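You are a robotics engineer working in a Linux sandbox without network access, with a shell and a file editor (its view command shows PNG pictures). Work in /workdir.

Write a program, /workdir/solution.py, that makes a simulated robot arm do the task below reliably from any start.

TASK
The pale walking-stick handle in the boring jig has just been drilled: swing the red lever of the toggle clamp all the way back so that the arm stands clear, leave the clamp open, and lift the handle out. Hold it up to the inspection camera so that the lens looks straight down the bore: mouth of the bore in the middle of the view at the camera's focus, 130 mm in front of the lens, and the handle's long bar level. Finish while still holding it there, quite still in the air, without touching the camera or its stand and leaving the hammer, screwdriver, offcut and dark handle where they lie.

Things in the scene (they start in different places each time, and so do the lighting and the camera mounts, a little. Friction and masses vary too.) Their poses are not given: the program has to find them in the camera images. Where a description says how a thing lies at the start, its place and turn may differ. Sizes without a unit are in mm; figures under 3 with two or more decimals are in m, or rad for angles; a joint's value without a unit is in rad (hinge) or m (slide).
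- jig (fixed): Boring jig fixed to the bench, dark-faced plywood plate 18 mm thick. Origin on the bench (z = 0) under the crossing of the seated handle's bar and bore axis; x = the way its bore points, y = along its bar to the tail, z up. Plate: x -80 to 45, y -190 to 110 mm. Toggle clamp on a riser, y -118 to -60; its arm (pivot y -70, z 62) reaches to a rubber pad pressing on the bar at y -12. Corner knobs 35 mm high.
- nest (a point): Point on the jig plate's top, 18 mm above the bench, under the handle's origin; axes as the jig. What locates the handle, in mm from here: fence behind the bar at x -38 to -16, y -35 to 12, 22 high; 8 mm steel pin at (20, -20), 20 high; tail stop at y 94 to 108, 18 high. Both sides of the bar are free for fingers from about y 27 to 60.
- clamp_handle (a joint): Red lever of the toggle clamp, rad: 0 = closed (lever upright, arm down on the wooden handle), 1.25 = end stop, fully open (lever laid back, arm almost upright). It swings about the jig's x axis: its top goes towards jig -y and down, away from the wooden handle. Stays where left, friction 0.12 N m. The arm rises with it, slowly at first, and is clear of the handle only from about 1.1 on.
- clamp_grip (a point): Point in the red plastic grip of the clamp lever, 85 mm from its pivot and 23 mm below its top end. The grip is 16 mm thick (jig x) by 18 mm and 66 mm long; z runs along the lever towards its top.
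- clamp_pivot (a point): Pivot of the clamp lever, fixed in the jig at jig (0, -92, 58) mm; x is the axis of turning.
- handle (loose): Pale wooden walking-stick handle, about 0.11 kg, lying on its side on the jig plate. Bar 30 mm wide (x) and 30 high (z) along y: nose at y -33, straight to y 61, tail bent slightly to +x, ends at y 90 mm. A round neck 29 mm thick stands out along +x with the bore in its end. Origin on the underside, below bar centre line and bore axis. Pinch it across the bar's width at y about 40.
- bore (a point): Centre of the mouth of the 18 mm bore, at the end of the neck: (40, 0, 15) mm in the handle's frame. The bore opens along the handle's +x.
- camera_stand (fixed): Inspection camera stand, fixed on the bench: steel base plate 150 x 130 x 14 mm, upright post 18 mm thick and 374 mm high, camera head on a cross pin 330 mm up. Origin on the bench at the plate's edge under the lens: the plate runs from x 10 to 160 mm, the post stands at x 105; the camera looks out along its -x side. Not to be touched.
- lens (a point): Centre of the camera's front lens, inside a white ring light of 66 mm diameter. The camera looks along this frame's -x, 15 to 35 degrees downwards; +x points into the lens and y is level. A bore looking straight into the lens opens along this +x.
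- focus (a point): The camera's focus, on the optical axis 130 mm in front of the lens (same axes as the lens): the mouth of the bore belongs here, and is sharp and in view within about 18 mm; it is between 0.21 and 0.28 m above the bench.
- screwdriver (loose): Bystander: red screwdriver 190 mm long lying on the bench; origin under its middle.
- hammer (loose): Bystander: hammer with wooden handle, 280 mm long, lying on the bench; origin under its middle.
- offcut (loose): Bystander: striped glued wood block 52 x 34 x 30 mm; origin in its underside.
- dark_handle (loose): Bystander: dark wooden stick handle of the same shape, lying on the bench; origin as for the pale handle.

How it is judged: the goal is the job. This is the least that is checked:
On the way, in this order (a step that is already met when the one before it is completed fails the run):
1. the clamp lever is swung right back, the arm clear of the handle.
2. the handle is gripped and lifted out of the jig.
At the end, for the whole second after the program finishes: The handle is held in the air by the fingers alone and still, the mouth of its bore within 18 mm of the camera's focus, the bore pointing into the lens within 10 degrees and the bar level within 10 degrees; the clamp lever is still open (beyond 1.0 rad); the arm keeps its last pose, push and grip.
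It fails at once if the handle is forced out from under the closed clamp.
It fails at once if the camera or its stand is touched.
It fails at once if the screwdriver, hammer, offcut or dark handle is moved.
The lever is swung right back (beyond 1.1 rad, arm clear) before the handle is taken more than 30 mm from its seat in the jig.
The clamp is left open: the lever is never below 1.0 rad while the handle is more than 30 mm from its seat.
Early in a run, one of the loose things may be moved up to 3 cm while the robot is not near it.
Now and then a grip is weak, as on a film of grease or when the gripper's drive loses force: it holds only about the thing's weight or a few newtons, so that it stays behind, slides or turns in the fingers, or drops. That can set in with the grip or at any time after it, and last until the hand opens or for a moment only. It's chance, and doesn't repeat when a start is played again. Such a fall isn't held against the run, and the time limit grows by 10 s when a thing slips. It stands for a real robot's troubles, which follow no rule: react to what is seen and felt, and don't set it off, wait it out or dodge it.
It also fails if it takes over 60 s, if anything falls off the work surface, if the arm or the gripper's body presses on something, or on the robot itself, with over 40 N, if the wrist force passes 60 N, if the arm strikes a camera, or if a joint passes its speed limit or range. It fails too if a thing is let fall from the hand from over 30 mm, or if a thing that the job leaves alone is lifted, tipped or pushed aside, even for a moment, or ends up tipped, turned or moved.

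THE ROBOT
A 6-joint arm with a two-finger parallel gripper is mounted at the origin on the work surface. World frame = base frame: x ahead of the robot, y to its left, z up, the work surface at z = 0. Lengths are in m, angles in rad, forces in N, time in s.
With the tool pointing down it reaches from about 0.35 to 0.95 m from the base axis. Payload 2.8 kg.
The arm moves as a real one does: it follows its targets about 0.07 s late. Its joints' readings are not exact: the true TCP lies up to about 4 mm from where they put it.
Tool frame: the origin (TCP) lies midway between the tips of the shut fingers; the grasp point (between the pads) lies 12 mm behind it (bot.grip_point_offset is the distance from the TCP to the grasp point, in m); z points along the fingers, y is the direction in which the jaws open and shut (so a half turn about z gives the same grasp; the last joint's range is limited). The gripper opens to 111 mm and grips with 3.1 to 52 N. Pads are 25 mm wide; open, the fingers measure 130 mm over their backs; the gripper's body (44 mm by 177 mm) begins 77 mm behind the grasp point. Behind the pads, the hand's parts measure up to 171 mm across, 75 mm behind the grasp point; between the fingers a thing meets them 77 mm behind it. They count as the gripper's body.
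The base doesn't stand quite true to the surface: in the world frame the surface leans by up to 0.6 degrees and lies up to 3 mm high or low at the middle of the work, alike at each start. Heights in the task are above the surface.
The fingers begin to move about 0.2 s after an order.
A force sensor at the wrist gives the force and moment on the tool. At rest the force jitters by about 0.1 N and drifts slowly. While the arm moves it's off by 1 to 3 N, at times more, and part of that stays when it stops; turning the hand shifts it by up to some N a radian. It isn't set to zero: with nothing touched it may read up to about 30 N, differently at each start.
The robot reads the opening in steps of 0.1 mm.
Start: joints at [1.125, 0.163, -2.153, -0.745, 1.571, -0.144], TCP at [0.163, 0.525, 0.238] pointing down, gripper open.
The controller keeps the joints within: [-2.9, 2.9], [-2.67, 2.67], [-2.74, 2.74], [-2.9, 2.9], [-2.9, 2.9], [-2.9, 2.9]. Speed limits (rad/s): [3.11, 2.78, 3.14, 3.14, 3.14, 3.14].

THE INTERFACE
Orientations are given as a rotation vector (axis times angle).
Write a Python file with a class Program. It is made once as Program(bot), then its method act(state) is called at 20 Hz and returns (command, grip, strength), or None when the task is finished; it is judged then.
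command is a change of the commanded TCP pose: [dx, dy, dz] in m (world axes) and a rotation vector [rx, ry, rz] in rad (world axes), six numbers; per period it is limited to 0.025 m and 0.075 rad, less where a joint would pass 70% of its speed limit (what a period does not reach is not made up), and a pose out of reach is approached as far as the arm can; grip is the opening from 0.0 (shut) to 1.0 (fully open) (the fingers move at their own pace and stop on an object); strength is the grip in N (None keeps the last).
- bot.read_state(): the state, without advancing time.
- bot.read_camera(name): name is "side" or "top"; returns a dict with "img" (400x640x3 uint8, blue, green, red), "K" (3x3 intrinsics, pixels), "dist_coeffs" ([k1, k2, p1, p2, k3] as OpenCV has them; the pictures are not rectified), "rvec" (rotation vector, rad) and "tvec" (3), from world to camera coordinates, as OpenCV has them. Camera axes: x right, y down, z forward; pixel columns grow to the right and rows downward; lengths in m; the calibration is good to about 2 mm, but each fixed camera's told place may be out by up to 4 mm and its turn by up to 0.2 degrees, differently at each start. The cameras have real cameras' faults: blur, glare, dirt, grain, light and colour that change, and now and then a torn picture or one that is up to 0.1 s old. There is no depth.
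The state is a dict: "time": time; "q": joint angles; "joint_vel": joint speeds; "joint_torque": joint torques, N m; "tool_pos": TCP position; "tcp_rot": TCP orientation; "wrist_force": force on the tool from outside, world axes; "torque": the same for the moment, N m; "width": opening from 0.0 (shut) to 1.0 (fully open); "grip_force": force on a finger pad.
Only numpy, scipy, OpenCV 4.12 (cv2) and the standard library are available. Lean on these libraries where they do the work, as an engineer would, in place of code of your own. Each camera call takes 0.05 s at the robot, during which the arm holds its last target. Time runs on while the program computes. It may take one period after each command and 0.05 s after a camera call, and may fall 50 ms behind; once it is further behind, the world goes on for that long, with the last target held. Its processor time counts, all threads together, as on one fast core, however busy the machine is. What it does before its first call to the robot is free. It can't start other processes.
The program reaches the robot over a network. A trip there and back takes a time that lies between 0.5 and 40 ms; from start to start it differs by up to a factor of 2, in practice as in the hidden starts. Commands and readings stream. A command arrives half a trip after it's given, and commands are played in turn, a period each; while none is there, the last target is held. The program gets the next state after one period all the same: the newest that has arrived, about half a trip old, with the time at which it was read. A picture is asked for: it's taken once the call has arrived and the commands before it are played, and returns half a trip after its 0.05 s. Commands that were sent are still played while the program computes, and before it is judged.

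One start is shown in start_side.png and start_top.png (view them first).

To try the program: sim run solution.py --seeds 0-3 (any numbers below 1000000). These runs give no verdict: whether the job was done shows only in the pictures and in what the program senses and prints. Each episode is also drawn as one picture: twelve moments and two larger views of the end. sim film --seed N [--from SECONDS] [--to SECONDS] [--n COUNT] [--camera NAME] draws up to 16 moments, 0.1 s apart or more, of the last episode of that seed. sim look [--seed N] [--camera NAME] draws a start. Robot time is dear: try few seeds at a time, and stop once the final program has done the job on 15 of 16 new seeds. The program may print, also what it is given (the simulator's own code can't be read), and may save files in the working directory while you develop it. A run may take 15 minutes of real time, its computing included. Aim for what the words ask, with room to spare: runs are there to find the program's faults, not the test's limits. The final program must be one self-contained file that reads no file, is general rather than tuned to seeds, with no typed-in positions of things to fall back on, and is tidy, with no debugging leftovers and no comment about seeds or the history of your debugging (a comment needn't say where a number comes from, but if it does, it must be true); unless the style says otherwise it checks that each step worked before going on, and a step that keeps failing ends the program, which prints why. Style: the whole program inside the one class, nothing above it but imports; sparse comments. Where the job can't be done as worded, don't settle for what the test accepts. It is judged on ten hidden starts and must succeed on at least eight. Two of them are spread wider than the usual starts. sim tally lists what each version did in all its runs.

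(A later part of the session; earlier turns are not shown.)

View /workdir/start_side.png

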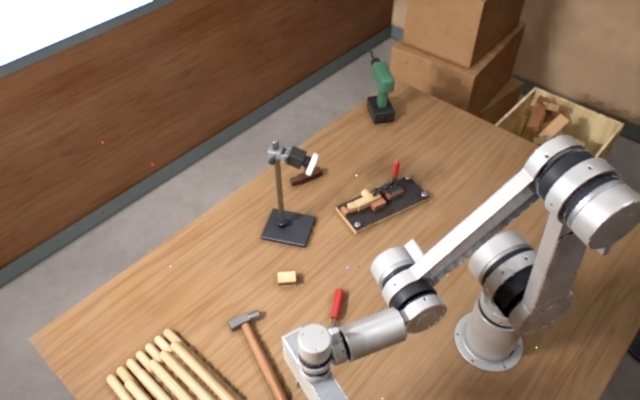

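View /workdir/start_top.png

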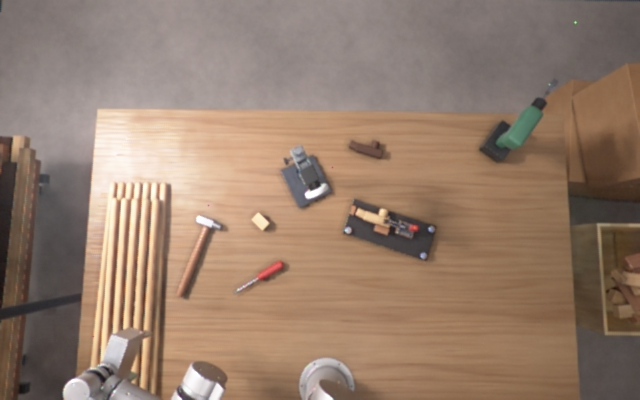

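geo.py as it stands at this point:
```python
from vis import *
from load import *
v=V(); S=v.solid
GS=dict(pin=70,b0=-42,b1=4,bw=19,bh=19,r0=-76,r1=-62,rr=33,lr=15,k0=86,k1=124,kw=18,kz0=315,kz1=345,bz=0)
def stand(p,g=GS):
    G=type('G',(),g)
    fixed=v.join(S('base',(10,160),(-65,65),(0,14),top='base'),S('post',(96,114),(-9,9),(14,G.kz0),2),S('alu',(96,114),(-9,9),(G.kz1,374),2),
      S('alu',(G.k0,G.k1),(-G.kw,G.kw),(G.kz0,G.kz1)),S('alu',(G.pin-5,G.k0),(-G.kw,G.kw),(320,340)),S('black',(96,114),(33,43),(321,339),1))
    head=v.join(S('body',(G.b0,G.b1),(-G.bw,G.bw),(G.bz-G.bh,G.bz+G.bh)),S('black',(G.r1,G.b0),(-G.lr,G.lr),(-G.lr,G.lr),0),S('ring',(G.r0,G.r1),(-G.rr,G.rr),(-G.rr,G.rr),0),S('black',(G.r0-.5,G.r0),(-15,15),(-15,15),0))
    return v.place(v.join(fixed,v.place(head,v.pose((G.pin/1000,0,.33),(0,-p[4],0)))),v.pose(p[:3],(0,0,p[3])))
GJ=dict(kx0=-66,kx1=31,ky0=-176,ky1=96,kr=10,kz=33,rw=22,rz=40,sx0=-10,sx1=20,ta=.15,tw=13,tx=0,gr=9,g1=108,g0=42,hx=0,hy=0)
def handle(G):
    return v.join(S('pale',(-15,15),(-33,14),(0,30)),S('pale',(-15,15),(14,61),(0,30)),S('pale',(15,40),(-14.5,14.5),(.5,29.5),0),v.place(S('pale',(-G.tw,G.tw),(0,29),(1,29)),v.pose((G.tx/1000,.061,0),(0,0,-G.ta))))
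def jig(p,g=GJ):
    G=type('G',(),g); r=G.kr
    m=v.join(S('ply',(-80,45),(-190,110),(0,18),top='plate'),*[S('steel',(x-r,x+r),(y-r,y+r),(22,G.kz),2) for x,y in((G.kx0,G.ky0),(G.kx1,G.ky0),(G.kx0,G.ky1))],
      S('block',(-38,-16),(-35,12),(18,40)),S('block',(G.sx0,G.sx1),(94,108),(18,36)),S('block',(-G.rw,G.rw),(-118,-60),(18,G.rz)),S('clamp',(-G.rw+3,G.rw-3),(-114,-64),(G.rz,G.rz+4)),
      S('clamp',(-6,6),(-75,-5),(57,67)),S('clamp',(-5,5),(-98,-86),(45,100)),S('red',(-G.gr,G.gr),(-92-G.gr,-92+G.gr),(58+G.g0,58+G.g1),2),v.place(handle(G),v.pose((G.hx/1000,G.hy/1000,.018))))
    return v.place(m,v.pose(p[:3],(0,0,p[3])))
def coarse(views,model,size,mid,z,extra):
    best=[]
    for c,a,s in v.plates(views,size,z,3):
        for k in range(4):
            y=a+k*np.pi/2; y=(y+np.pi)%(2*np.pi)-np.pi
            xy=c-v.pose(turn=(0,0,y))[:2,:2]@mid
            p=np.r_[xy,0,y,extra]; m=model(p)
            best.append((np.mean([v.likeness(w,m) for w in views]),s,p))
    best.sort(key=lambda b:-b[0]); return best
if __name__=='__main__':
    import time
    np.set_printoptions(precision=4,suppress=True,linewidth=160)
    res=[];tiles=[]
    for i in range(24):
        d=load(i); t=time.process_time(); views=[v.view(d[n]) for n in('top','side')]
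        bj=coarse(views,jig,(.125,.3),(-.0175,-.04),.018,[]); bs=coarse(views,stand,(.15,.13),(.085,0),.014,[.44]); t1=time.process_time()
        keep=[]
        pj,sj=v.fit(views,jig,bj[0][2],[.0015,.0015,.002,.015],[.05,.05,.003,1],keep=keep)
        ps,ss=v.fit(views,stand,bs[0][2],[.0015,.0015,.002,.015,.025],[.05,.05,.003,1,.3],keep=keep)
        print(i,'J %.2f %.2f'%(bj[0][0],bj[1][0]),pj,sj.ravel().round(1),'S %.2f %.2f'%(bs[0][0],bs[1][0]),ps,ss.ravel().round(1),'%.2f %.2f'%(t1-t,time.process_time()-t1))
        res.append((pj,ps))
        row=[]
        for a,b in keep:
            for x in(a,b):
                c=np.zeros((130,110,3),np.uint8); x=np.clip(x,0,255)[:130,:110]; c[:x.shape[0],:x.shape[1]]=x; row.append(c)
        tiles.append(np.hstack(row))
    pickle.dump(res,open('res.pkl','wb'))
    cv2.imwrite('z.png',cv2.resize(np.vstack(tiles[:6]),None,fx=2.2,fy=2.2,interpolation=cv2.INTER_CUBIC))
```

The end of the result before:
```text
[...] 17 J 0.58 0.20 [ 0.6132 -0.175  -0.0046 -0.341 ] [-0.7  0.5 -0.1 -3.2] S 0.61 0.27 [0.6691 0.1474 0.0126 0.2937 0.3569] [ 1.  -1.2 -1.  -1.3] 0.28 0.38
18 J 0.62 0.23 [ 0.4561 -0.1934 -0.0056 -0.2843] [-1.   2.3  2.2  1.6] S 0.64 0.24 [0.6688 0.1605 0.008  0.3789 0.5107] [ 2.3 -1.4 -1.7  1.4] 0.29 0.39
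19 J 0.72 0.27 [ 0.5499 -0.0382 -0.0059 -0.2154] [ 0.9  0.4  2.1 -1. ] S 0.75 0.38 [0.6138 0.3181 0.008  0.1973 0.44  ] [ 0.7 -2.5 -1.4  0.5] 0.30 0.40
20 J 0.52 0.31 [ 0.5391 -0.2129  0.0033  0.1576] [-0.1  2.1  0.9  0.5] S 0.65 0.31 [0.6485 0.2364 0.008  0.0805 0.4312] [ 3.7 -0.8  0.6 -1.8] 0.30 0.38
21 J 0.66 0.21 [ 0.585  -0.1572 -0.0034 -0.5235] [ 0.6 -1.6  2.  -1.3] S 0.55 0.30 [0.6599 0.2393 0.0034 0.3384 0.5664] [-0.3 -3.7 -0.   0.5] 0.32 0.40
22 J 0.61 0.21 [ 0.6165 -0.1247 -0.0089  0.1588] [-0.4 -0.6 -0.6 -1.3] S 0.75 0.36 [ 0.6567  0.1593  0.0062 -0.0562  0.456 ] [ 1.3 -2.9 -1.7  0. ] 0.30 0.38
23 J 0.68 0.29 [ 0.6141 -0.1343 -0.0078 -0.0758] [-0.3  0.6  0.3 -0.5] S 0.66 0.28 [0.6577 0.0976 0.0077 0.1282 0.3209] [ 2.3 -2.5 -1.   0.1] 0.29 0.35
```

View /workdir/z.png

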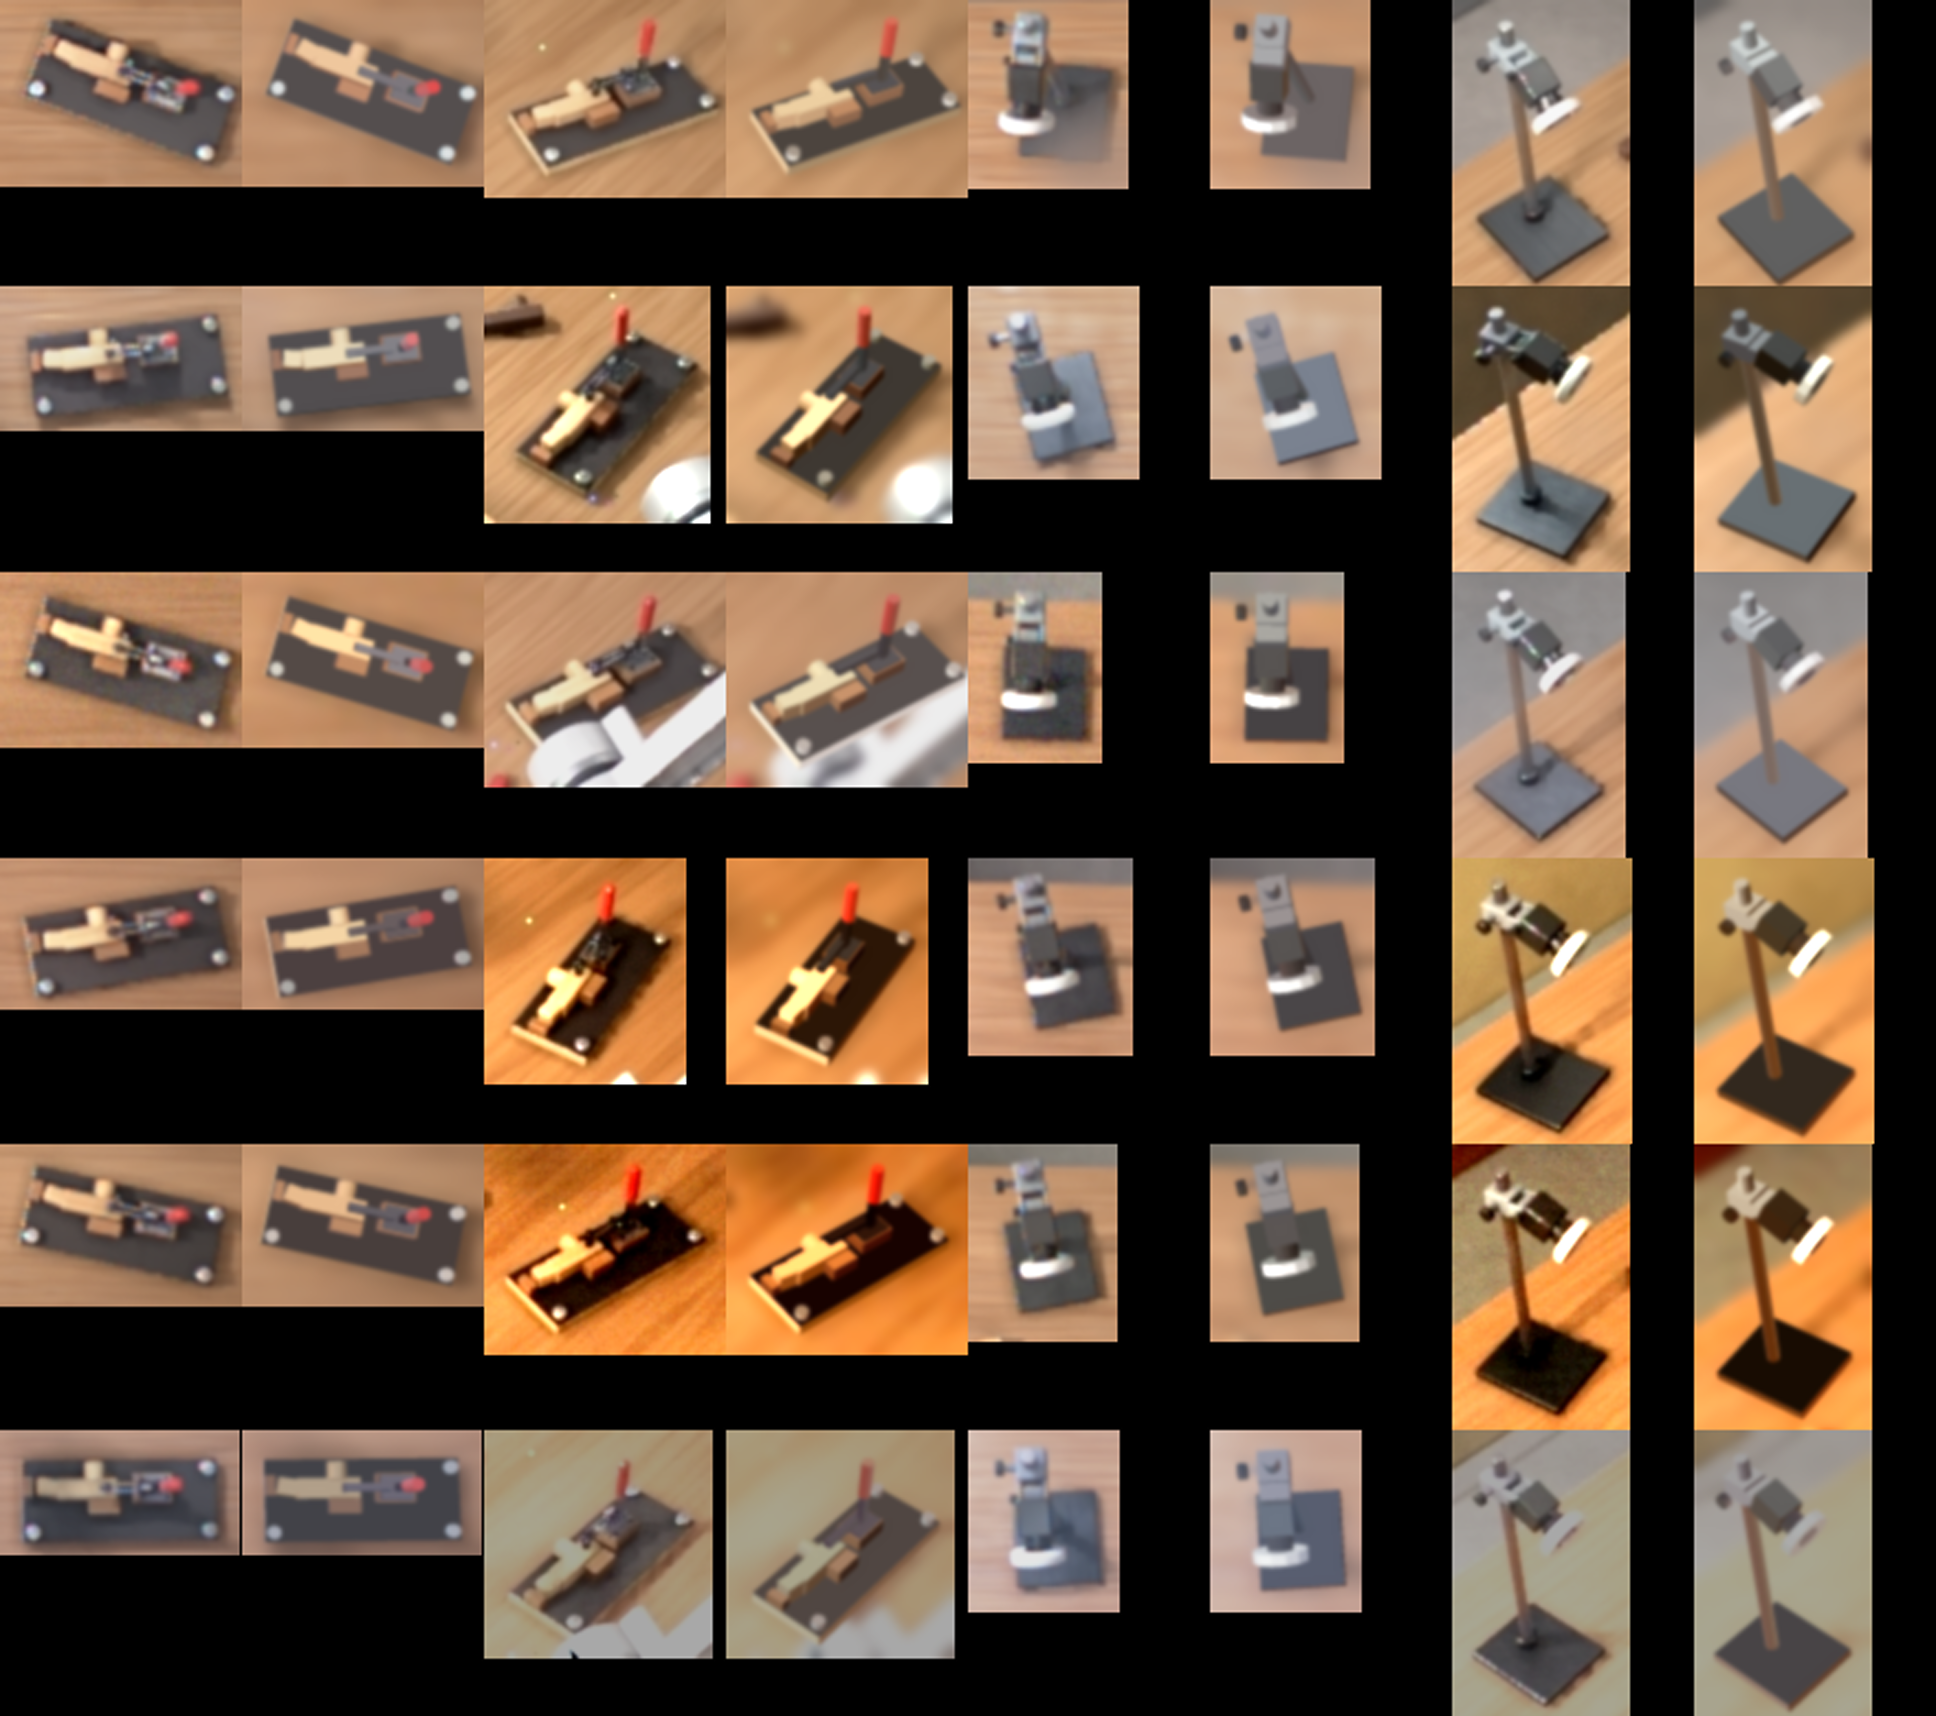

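```bash
cd /workdir; export OMP_NUM_THREADS=1 OPENBLAS_NUM_THREADS=1; sed -i 's|/(var\*8)|/(var*self.DOUBT)|; s|    SUB = 4|    SUB = 4; DOUBT=400|' vis.py; python3 geo.py | cut -c1-170; cat > geofit.py <<'E'
from geo import *
from multiprocessing import Pool
res=pickle.load(open('res.pkl','rb'))
def one(i):
    d=load(i); views=[v.view(d[n]) for n in('top','side')]; out=[]
    for model,G,p,st,sp in((jig,GJ,res[i][0],[.0015,.0015,.002,.015],[.05,.05,.0005,1]),(stand,GS,res[i][1],[.0015,.0015,.002,.015,.025],[.05,.05,.0005,1,.3])):
        n=len(p); ks=list(G); p=p.copy(); p[2]=0
        g0=np.array([G[k] for k in ks],float); gs=np.array([.06 if k=='ta' else 1.5 for k in ks])
        v.DOUBT=100
        x,s=v.fit(views,lambda x:model(x[:n],dict(zip(ks,x[n:]))),np.r_[p,g0],np.r_[st,gs],np.r_[sp,gs*4],blurs=(1.5,1,.6,.6,.6,.6),slack=.5)
        out.append(x)
    return out
r=Pool(4).map(one,range(24))
for j,G in enumerate((GJ,GS)):
    a=np.array([x[j][-len(G):] for x in r])
    print(', '.join(f'{k}={m:.2f}({s:.1f})' for k,m,s in zip(G,np.median(a,0),a.std(0))))
print(np.degrees([x[1][4] for x in r]).round(1))
E
time python3 geofit.py
```

```text
0 J 0.59 0.16 [ 0.5638 -0.214  -0.0012 -0.373 ] [-0.2 -0.8  0.7  0.4] S 0.51 0.23 [ 0.6827  0.2148 -0.0007 -0.0919  0.5998] [-0.1 -0.9  0.7  0.7] 0.29 0.37
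1 J 0.72 0.20 [ 0.553  -0.0227  0.001   0.093 ] [-0.3  0.3  0.5 -0.7] S 0.65 0.23 [0.6594 0.1964 0.0021 0.2547 0.3742] [-0.6  0.4  0.2 -0.7] 0.29 0.37
2 J 0.50 0.23 [ 0.4226 -0.1164 -0.0001 -0.2741] [-0.1  0.3 -0.  -0. ] S 0.75 0.26 [ 0.7153  0.1326  0.0009 -0.0005  0.46  ] [ 0.3  0.3 -0.4 -0.3] 0.30 0.40
3 J 0.69 0.14 [ 0.5428 -0.2229  0.0007  0.1866] [-0.5  0.1  0.4 -0.3] S 0.77 0.30 [0.7169 0.1842 0.0008 0.2363 0.4616] [ 0.3 -0.1 -0.1 -0.3] 0.32 0.40
4 J 0.70 0.31 [ 0.5662 -0.2038 -0.0008 -0.2065] [-0.6 -0.4  0.7 -0. ] S 0.76 0.31 [0.7039 0.1066 0.0005 0.2136 0.4507] [ 0.1 -0.6  0.4  0.3] 0.32 0.39
5 J 0.71 0.22 [ 0.49   -0.1427 -0.0002 -0.0056] [-0.1  0.2  0.1  0.3] S 0.73 0.27 [ 0.6465  0.1652 -0.0001  0.0504  0.388 ] [ 0.5  0.2 -0.4  0.3] 0.30 0.38
6 J 0.41 0.29 [ 0.4191 -0.1089  0.0006  0.1655] [-0.2  0.2  0.  -0.3] S 0.65 0.35 [0.6683 0.1922 0.0017 0.4561 0.4158] [ 0.2  0.5 -0.6 -0.7] 0.31 0.40
7 J 0.59 0.35 [ 0.6345 -0.0844 -0.0006  0.1525] [0.1 0.1 0.2 0.2] S 0.69 0.24 [0.6653 0.1439 0.0002 0.0848 0.4048] [ 0.6 -0.  -0.3  0.1] 0.31 0.39
8 J 0.61 0.20 [ 0.5064 -0.0331  0.0005  0.5562] [-0.6  0.2  0.8 -0.4] S 0.68 0.29 [0.5862 0.2798 0.0016 0.0737 0.3889] [-0.1 -0.2  0.3 -0.3] 0.31 0.41
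9 J 0.61 0.20 [ 0.5209 -0.2759 -0.0019 -0.3466] [ 0.5 -0.6  0.   1.3] S 0.54 0.31 [ 0.6622  0.2036 -0.0014 -0.0353  0.3057] [ 0.8 -0.6 -0.1  1.2] 0.33 0.40
10 J 0.71 0.21 [ 0.5358 -0.1279 -0.0015  0.1016] [ 0.3 -0.2  0.2  0.8] S 0.58 0.27 [ 0.6281  0.1602 -0.001   0.1208  0.5109] [ 0.9 -0.3 -0.2  0.6] 0.33 0.39
11 J 0.55 0.16 [ 0.5019 -0.225   0.0006 -0.299 ] [-0.   0.7 -0.6 -0.6] S 0.64 0.23 [0.6736 0.2918 0.0013 0.2437 0.4931] [ 0.4  0.7 -0.9 -0.7] 0.30 0.41
12 J 0.52 0.29 [ 0.4837  0.0261  0.0008 -0.3082] [-0.4  0.6  0.1 -0.5] S 0.59 0.28 [0.6995 0.2078 0.001  0.2711 0.2962] [ 0.2  0.5 -0.6 -0.2] 0.31 0.41
13 J 0.60 0.27 [ 0.5247 -0.1956 -0.0008  0.0285] [-0.8 -0.9  1.6  0.4] S 0.52 0.27 [ 0.7558  0.1389 -0.      0.4375  0.342 ] [-0.3 -0.8  0.7  0.5] 0.32 0.38
14 J 0.62 0.40 [ 0.5386 -0.0964  0.001   0.0294] [-0.5  0.4  0.2 -0.5] S 0.70 0.30 [ 0.6394  0.1103  0.0009 -0.0416  0.4917] [ 0.1  0.4 -0.3 -0.5] 0.31 0.36
15 J 0.66 0.27 [ 0.4888 -0.17   -0.0009 -0.6601] [-0.  -0.4  0.4  0.6] S 0.64 0.25 [0.6029 0.2084 0.     0.4504 0.4219] [-0.2 -0.2  0.2  0.4] 0.30 0.38
16 J 0.48 0.13 [ 0.4467 -0.0308  0.0006  0.3749] [ 0.1  0.9 -0.5 -0.3] S 0.60 0.26 [0.6585 0.1115 0.0018 0.352  0.3495] [ 0.2  0.8 -0.8 -0.8] 0.31 0.38
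17 J 0.58 0.20 [ 0.6144 -0.1751  0.0022 -0.3381] [-0.6  0.7  0.  -1.3] S 0.61 0.27 [0.6776 0.1443 0.0031 0.2937 0.3748] [-0.3  0.6 -0.3 -1.2] 0.31 0.39
18 J 0.62 0.23 [ 0.4472 -0.1899 -0.0005 -0.2843] [-0.  -0.3  0.4  0.4] S 0.64 0.24 [ 0.676   0.1592 -0.0008  0.3829  0.5223] [ 0.8  0.2 -0.5  0.6] 0.30 0.38
19 J 0.72 0.27 [ 0.5467 -0.0416 -0.0003 -0.2144] [-0.2 -0.4  0.4  0.2] S 0.75 0.38 [0.6209 0.3186 0.0004 0.1982 0.4329] [ 0.1 -0.3  0.   0.1] 0.30 0.39
20 J 0.52 0.31 [ 0.5348 -0.2142  0.0008  0.1566] [-0.2  0.7 -0.3 -0.5] S 0.65 0.31 [0.6544 0.2282 0.0014 0.084  0.4197] [ 0.2  0.5 -0.4 -0.7] 0.29 0.39
21 J 0.66 0.21 [ 0.5859 -0.1608 -0.0001 -0.5227] [-0.4 -0.9  1.1  0.1] S 0.55 0.30 [ 0.6663  0.239  -0.0005  0.3339  0.531 ] [-0.4 -1.   0.8  0.7] 0.32 0.39
22 J 0.61 0.21 [ 0.6173 -0.1228 -0.0007  0.1599] [-0.1 -0.  -0.1  0.1] S 0.75 0.36 [ 0.6654  0.1574 -0.0003 -0.054   0.4576] [ 0.2 -0.2 -0.3  0.2] 0.27 0.37
23 J 0.68 0.29 [ 0.6111 -0.1326 -0.0006 -0.075 ] [-0.1 -0.1 -0.1  0.2] S 0.66 0.28 [0.666  0.0934 0.     0.1278 0.3255] [ 0.5 -0.1 -0.3  0.3] 0.28 0.35
kx0=-65.16(1.3), kx1=29.91(1.3), ky0=-172.66(1.0), ky1=96.85(0.7), kr=9.80(0.5), kz=30.63(1.3), rw=22.01(1.2), rz=37.11(2.5), sx0=-11.02(0.5), sx1=20.68(1.5), ta=0.16(0.0), tw=12.88(0.5), tx=0.07(0.7), gr=8.34(0.6), g1=107.22(0.6), g0=41.80(0.6), hx=0.21(1.7), hy=2.18(1.2)
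pin=66.94(1.4), b0=-41.16(1.0), b1=1.79(1.1), bw=20.08(0.8), bh=17.15(1.2), r0=-76.88(1.5), r1=-61.20(1.2), rr=31.92(1.0), lr=16.68(1.0), k0=83.43(1.4), k1=124.55(1.5), kw=16.52(1.1), kz0=316.91(1.6), kz1=346.98(1.6), bz=1.98(1.2)
[33.9 19.8 23.3 22.5 23.9 21.2 15.8 18.7 18.3 15.9 26.1 27.6 16.2 16.1
 25.6 24.6 16.9 14.3 30.6 22.8 19.8 33.4 23.1 15.2]

real	0m10.665s
user	0m41.032s
sys	0m0.275s
```

```bash
cd /workdir; mkdir -p logs; python3 - <<'E'
s=open('geo.py').read()
s=s.replace("GS=dict(pin=70,b0=-42,b1=4,bw=19,bh=19,r0=-76,r1=-62,rr=33,lr=15,k0=86,k1=124,kw=18,kz0=315,kz1=345,bz=0)","GS=dict(pin=67,b0=-42,b1=2,bw=20,bh=18,r0=-77,r1=-62,rr=32,lr=16,k0=85,k1=125,kw=17,kz0=315,kz1=345,bz=0)")
s=s.replace("kx0=-66,kx1=31,ky0=-176,ky1=96,kr=10,kz=33,rw=22,rz=40,sx0=-10,sx1=20,ta=.15,tw=13,tx=0,gr=9,","kx0=-65,kx1=30,ky0=-175,ky1=95,kr=10,kz=32,rw=22,rz=38,sx0=-11,sx1=21,ta=.16,tw=13,tx=0,gr=8.5,")
open('geo.py','w').write(s)
E
cat > d1.py <<'E'
import sys; sys.path.insert(0,'/workdir')
from geo import *
import hashlib
class Program:
    def __init__(s,bot):
        s.bot=bot; s.gen=s.run(); s.grip=1.; s.force=20.; s.log=[]; s.pics={}; s.tag=''
    def act(s,st):
        s.st=st; c=next(s.gen,None)
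        s.log.append((s.tag,st,s.cmd.copy()))
        if c is None:
            h=hashlib.md5(np.asarray(s.pics['start']['top'][0]['tvec']).tobytes()).hexdigest()[:6]
            pickle.dump(dict(log=s.log,pics=s.pics,pj=s.pj,ps=s.ps),open(f'/workdir/logs/{h}.pkl','wb')); print(h); return None
        return c,s.grip,s.force
    def tool(s): return v.pose(s.st['tool_pos'],s.st['tcp_rot'])
    def step(s,T):
        c=np.r_[T[:3,3]-s.cmd[:3,3],Rot.from_matrix(T[:3,:3]@s.cmd[:3,:3].T).as_rotvec()]; s.cmd=T; return c
    def wait(s,t):
        for _ in range(round(t*20)): yield np.zeros(6)
    def move(s,T,sp=.3,stop=None):
        A=s.cmd; d=T[:3,3]-A[:3,3]; w=Rot.from_matrix(T[:3,:3]@A[:3,:3].T).as_rotvec()
        n=int(20*1.57*max(np.linalg.norm(d)/sp,np.linalg.norm(w)/1.2))+3
        for i in range(1,n+1):
            u=.5-.5*np.cos(np.pi*i/n); B=v.pose(turn=w*u)@A; B[:3,3]=A[:3,3]+u*d
            yield s.step(B)
    def snap(s,name,n=2):
        s.pics[name]={k:[s.bot.read_camera(k) for _ in range(n)] for k in('top','side')}; s.pics[name]['state']=s.bot.read_state()
        return [v.view(s.pics[name][k]) for k in('top','side')]
    def run(s):
        s.cmd=s.tool(); views=s.snap('start',3)
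        bj=coarse(views,jig,(.125,.3),(-.0175,-.04),.018,[]); bs=coarse(views,stand,(.15,.13),(.085,0),.014,[.44])
        s.pj=pj=v.fit(views,jig,bj[0][2],[.0015,.0015,.002,.015],[.05,.05,.003,1])[0]
        s.ps=ps=v.fit(views,stand,bs[0][2],[.0015,.0015,.002,.015,.025],[.05,.05,.003,1,.3])[0]
        print(pj,ps,s.bot.read_state()['time'])
        J=v.pose(pj[:3],(0,0,pj[3])); St=v.pose(ps[:3],(0,0,ps[3])); D=v.pose(turn=(np.pi,0,0))
        def lev(a,gap=0): 
            r=.085;o=.009+gap
            return J@v.pose((0,-.092-r*np.sin(a)+o*np.cos(a)+.0095,.058+r*np.cos(a)+o*np.sin(a)))@D
        s.grip=0; s.tag='go'
        T=v.pose((0,0,.09))@lev(0,.012); M=T.copy(); M[:3,3]=(.4,.12,.26)
        yield from s.move(M); yield from s.move(T); yield from s.move(lev(0,.012)); yield from s.wait(.4)
        s.snap('lever0',1); f0=s.st['wrist_force']; s.tag='push'
        yield from s.move(lev(0),.05)
        a=0
        while a<1.45:
            a+=.03 if a<1.05 else .008
            yield s.step(lev(a))
            if a>1.05 and np.linalg.norm(s.st['wrist_force']-f0)>8: break
        print('stop at',a); yield from s.wait(.3); s.tag='up'
        yield from s.move(v.pose((0,0,.01))@s.cmd); yield from s.wait(.2); s.snap('lever1',1)
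        T=s.cmd.copy();T[2,3]=.2
        yield from s.move(T)
        s.grip=.52
        G=J@v.pose((0,.04,.018),(0,0,-np.pi/2))@D
        yield from s.move(v.pose((0,0,.17))@G); yield from s.wait(.2); s.snap('above')
        yield from s.move(v.pose((0,0,.012))@G,.2); yield from s.wait(.3); f0=s.st['wrist_force']; s.tag='probe'
        for i in range(25):
            yield s.step(v.pose((0,0,-.001))@s.cmd)
            if s.st['wrist_force'][2]-f0[2]>4: break
        T=s.tool(); print('plate',(np.linalg.inv(J)@T)[:3,3])
        yield from s.move(v.pose((0,0,.004))@T); yield from s.wait(.3); s.tag='close'
        s.grip=0; s.force=8; yield from s.wait(1.2); s.force=40; yield from s.wait(.5)
        H=np.linalg.inv(s.tool())@J@v.pose((0,0,.018)); print(H); s.tag='lift'
        yield from s.move(v.pose((0,0,.03))@s.cmd,.1); yield from s.wait(.3); s.snap('lift')
        yield from s.move(v.pose(J[:3,:3]@(0,.02,.1))@s.cmd,.2); yield from s.wait(.3); s.snap('lift2')
        F=St@v.pose((.067,0,.33),(0,-ps[4],0))@v.pose((-.206,0,0)); s.tag='carry'
        goal=lambda b:F@v.pose((-.04-b,0,-.015))@np.linalg.inv(H)
        P=goal(.05); T=s.cmd.copy(); T[:3,3]+=St[:3,0]*min(0,St[:3,0]@(P[:3,3]-T[:3,3]))
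        yield from s.move(T); yield from s.move(P); yield from s.move(goal(0),.1); yield from s.wait(.5); s.snap('end',3)
E
sim run d1.py --seeds 0-2; ls pics
```

```text
seed 0: stopped at 17.31 s: the force at the wrist passed 60 N (17.31 s, 0.81 s of it while the program computed)
  peaks (forces smoothed over 0.04 s; joint_speed as a share of its limit): {'wrist_N': 60.68, 'joint_speed': 0.43}
  printed:
    [ 0.56361975 -0.21417622 -0.00106719 -0.37318754] [ 0.68484829  0.21448044 -0.00127078 -0.09522743  0.56579572] 1.2417
    stop at 1.266000000000001
    plate [0.0001581  0.0404456  0.02278611]
seed 1: stopped at 16.91 s: the force at the wrist passed 60 N (16.91 s, 0.77 s of it while the program computed)
  peaks (forces smoothed over 0.04 s; joint_speed as a share of its limit): {'wrist_N': 64.14, 'joint_speed': 0.43}
  printed:
    [ 0.55309283 -0.02326484  0.00114034  0.0942363 ] [0.66186637 0.19662749 0.00145929 0.25302247 0.31807307] 1.2917
    stop at 1.290000000000001
    plate [0.00030674 0.04039068 0.02114166]
seed 2: stopped at 16.75 s: the force at the wrist passed 60 N (16.75 s, 0.71 s of it while the program computed)
  peaks (forces smoothed over 0.04 s; joint_speed as a share of its limit): {'wrist_N': 64.69, 'joint_speed': 0.45}
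  printed:
    [ 0.42234481 -0.11602101  0.00058748 -0.27430731] [ 7.16943510e-01  1.33807791e-01  7.06201109e-04 -1.08040760e-02
      4.05325907e-01] 1.1583
    stop at 1.274000000000001
    plate [0.00044839 0.04041481 0.02139861]
seed 0 drawn, picture: /workdir/pics/film_27_0.png
seed 1 drawn, picture: /workdir/pics/film_27_1.png
seed 2 drawn, picture: /workdir/pics/film_27_2.png
3 run
film_27_0.png
film_27_1.png
film_27_2.png
look_1.png
look_2.png
```

View /workdir/pics/film_27_0.png

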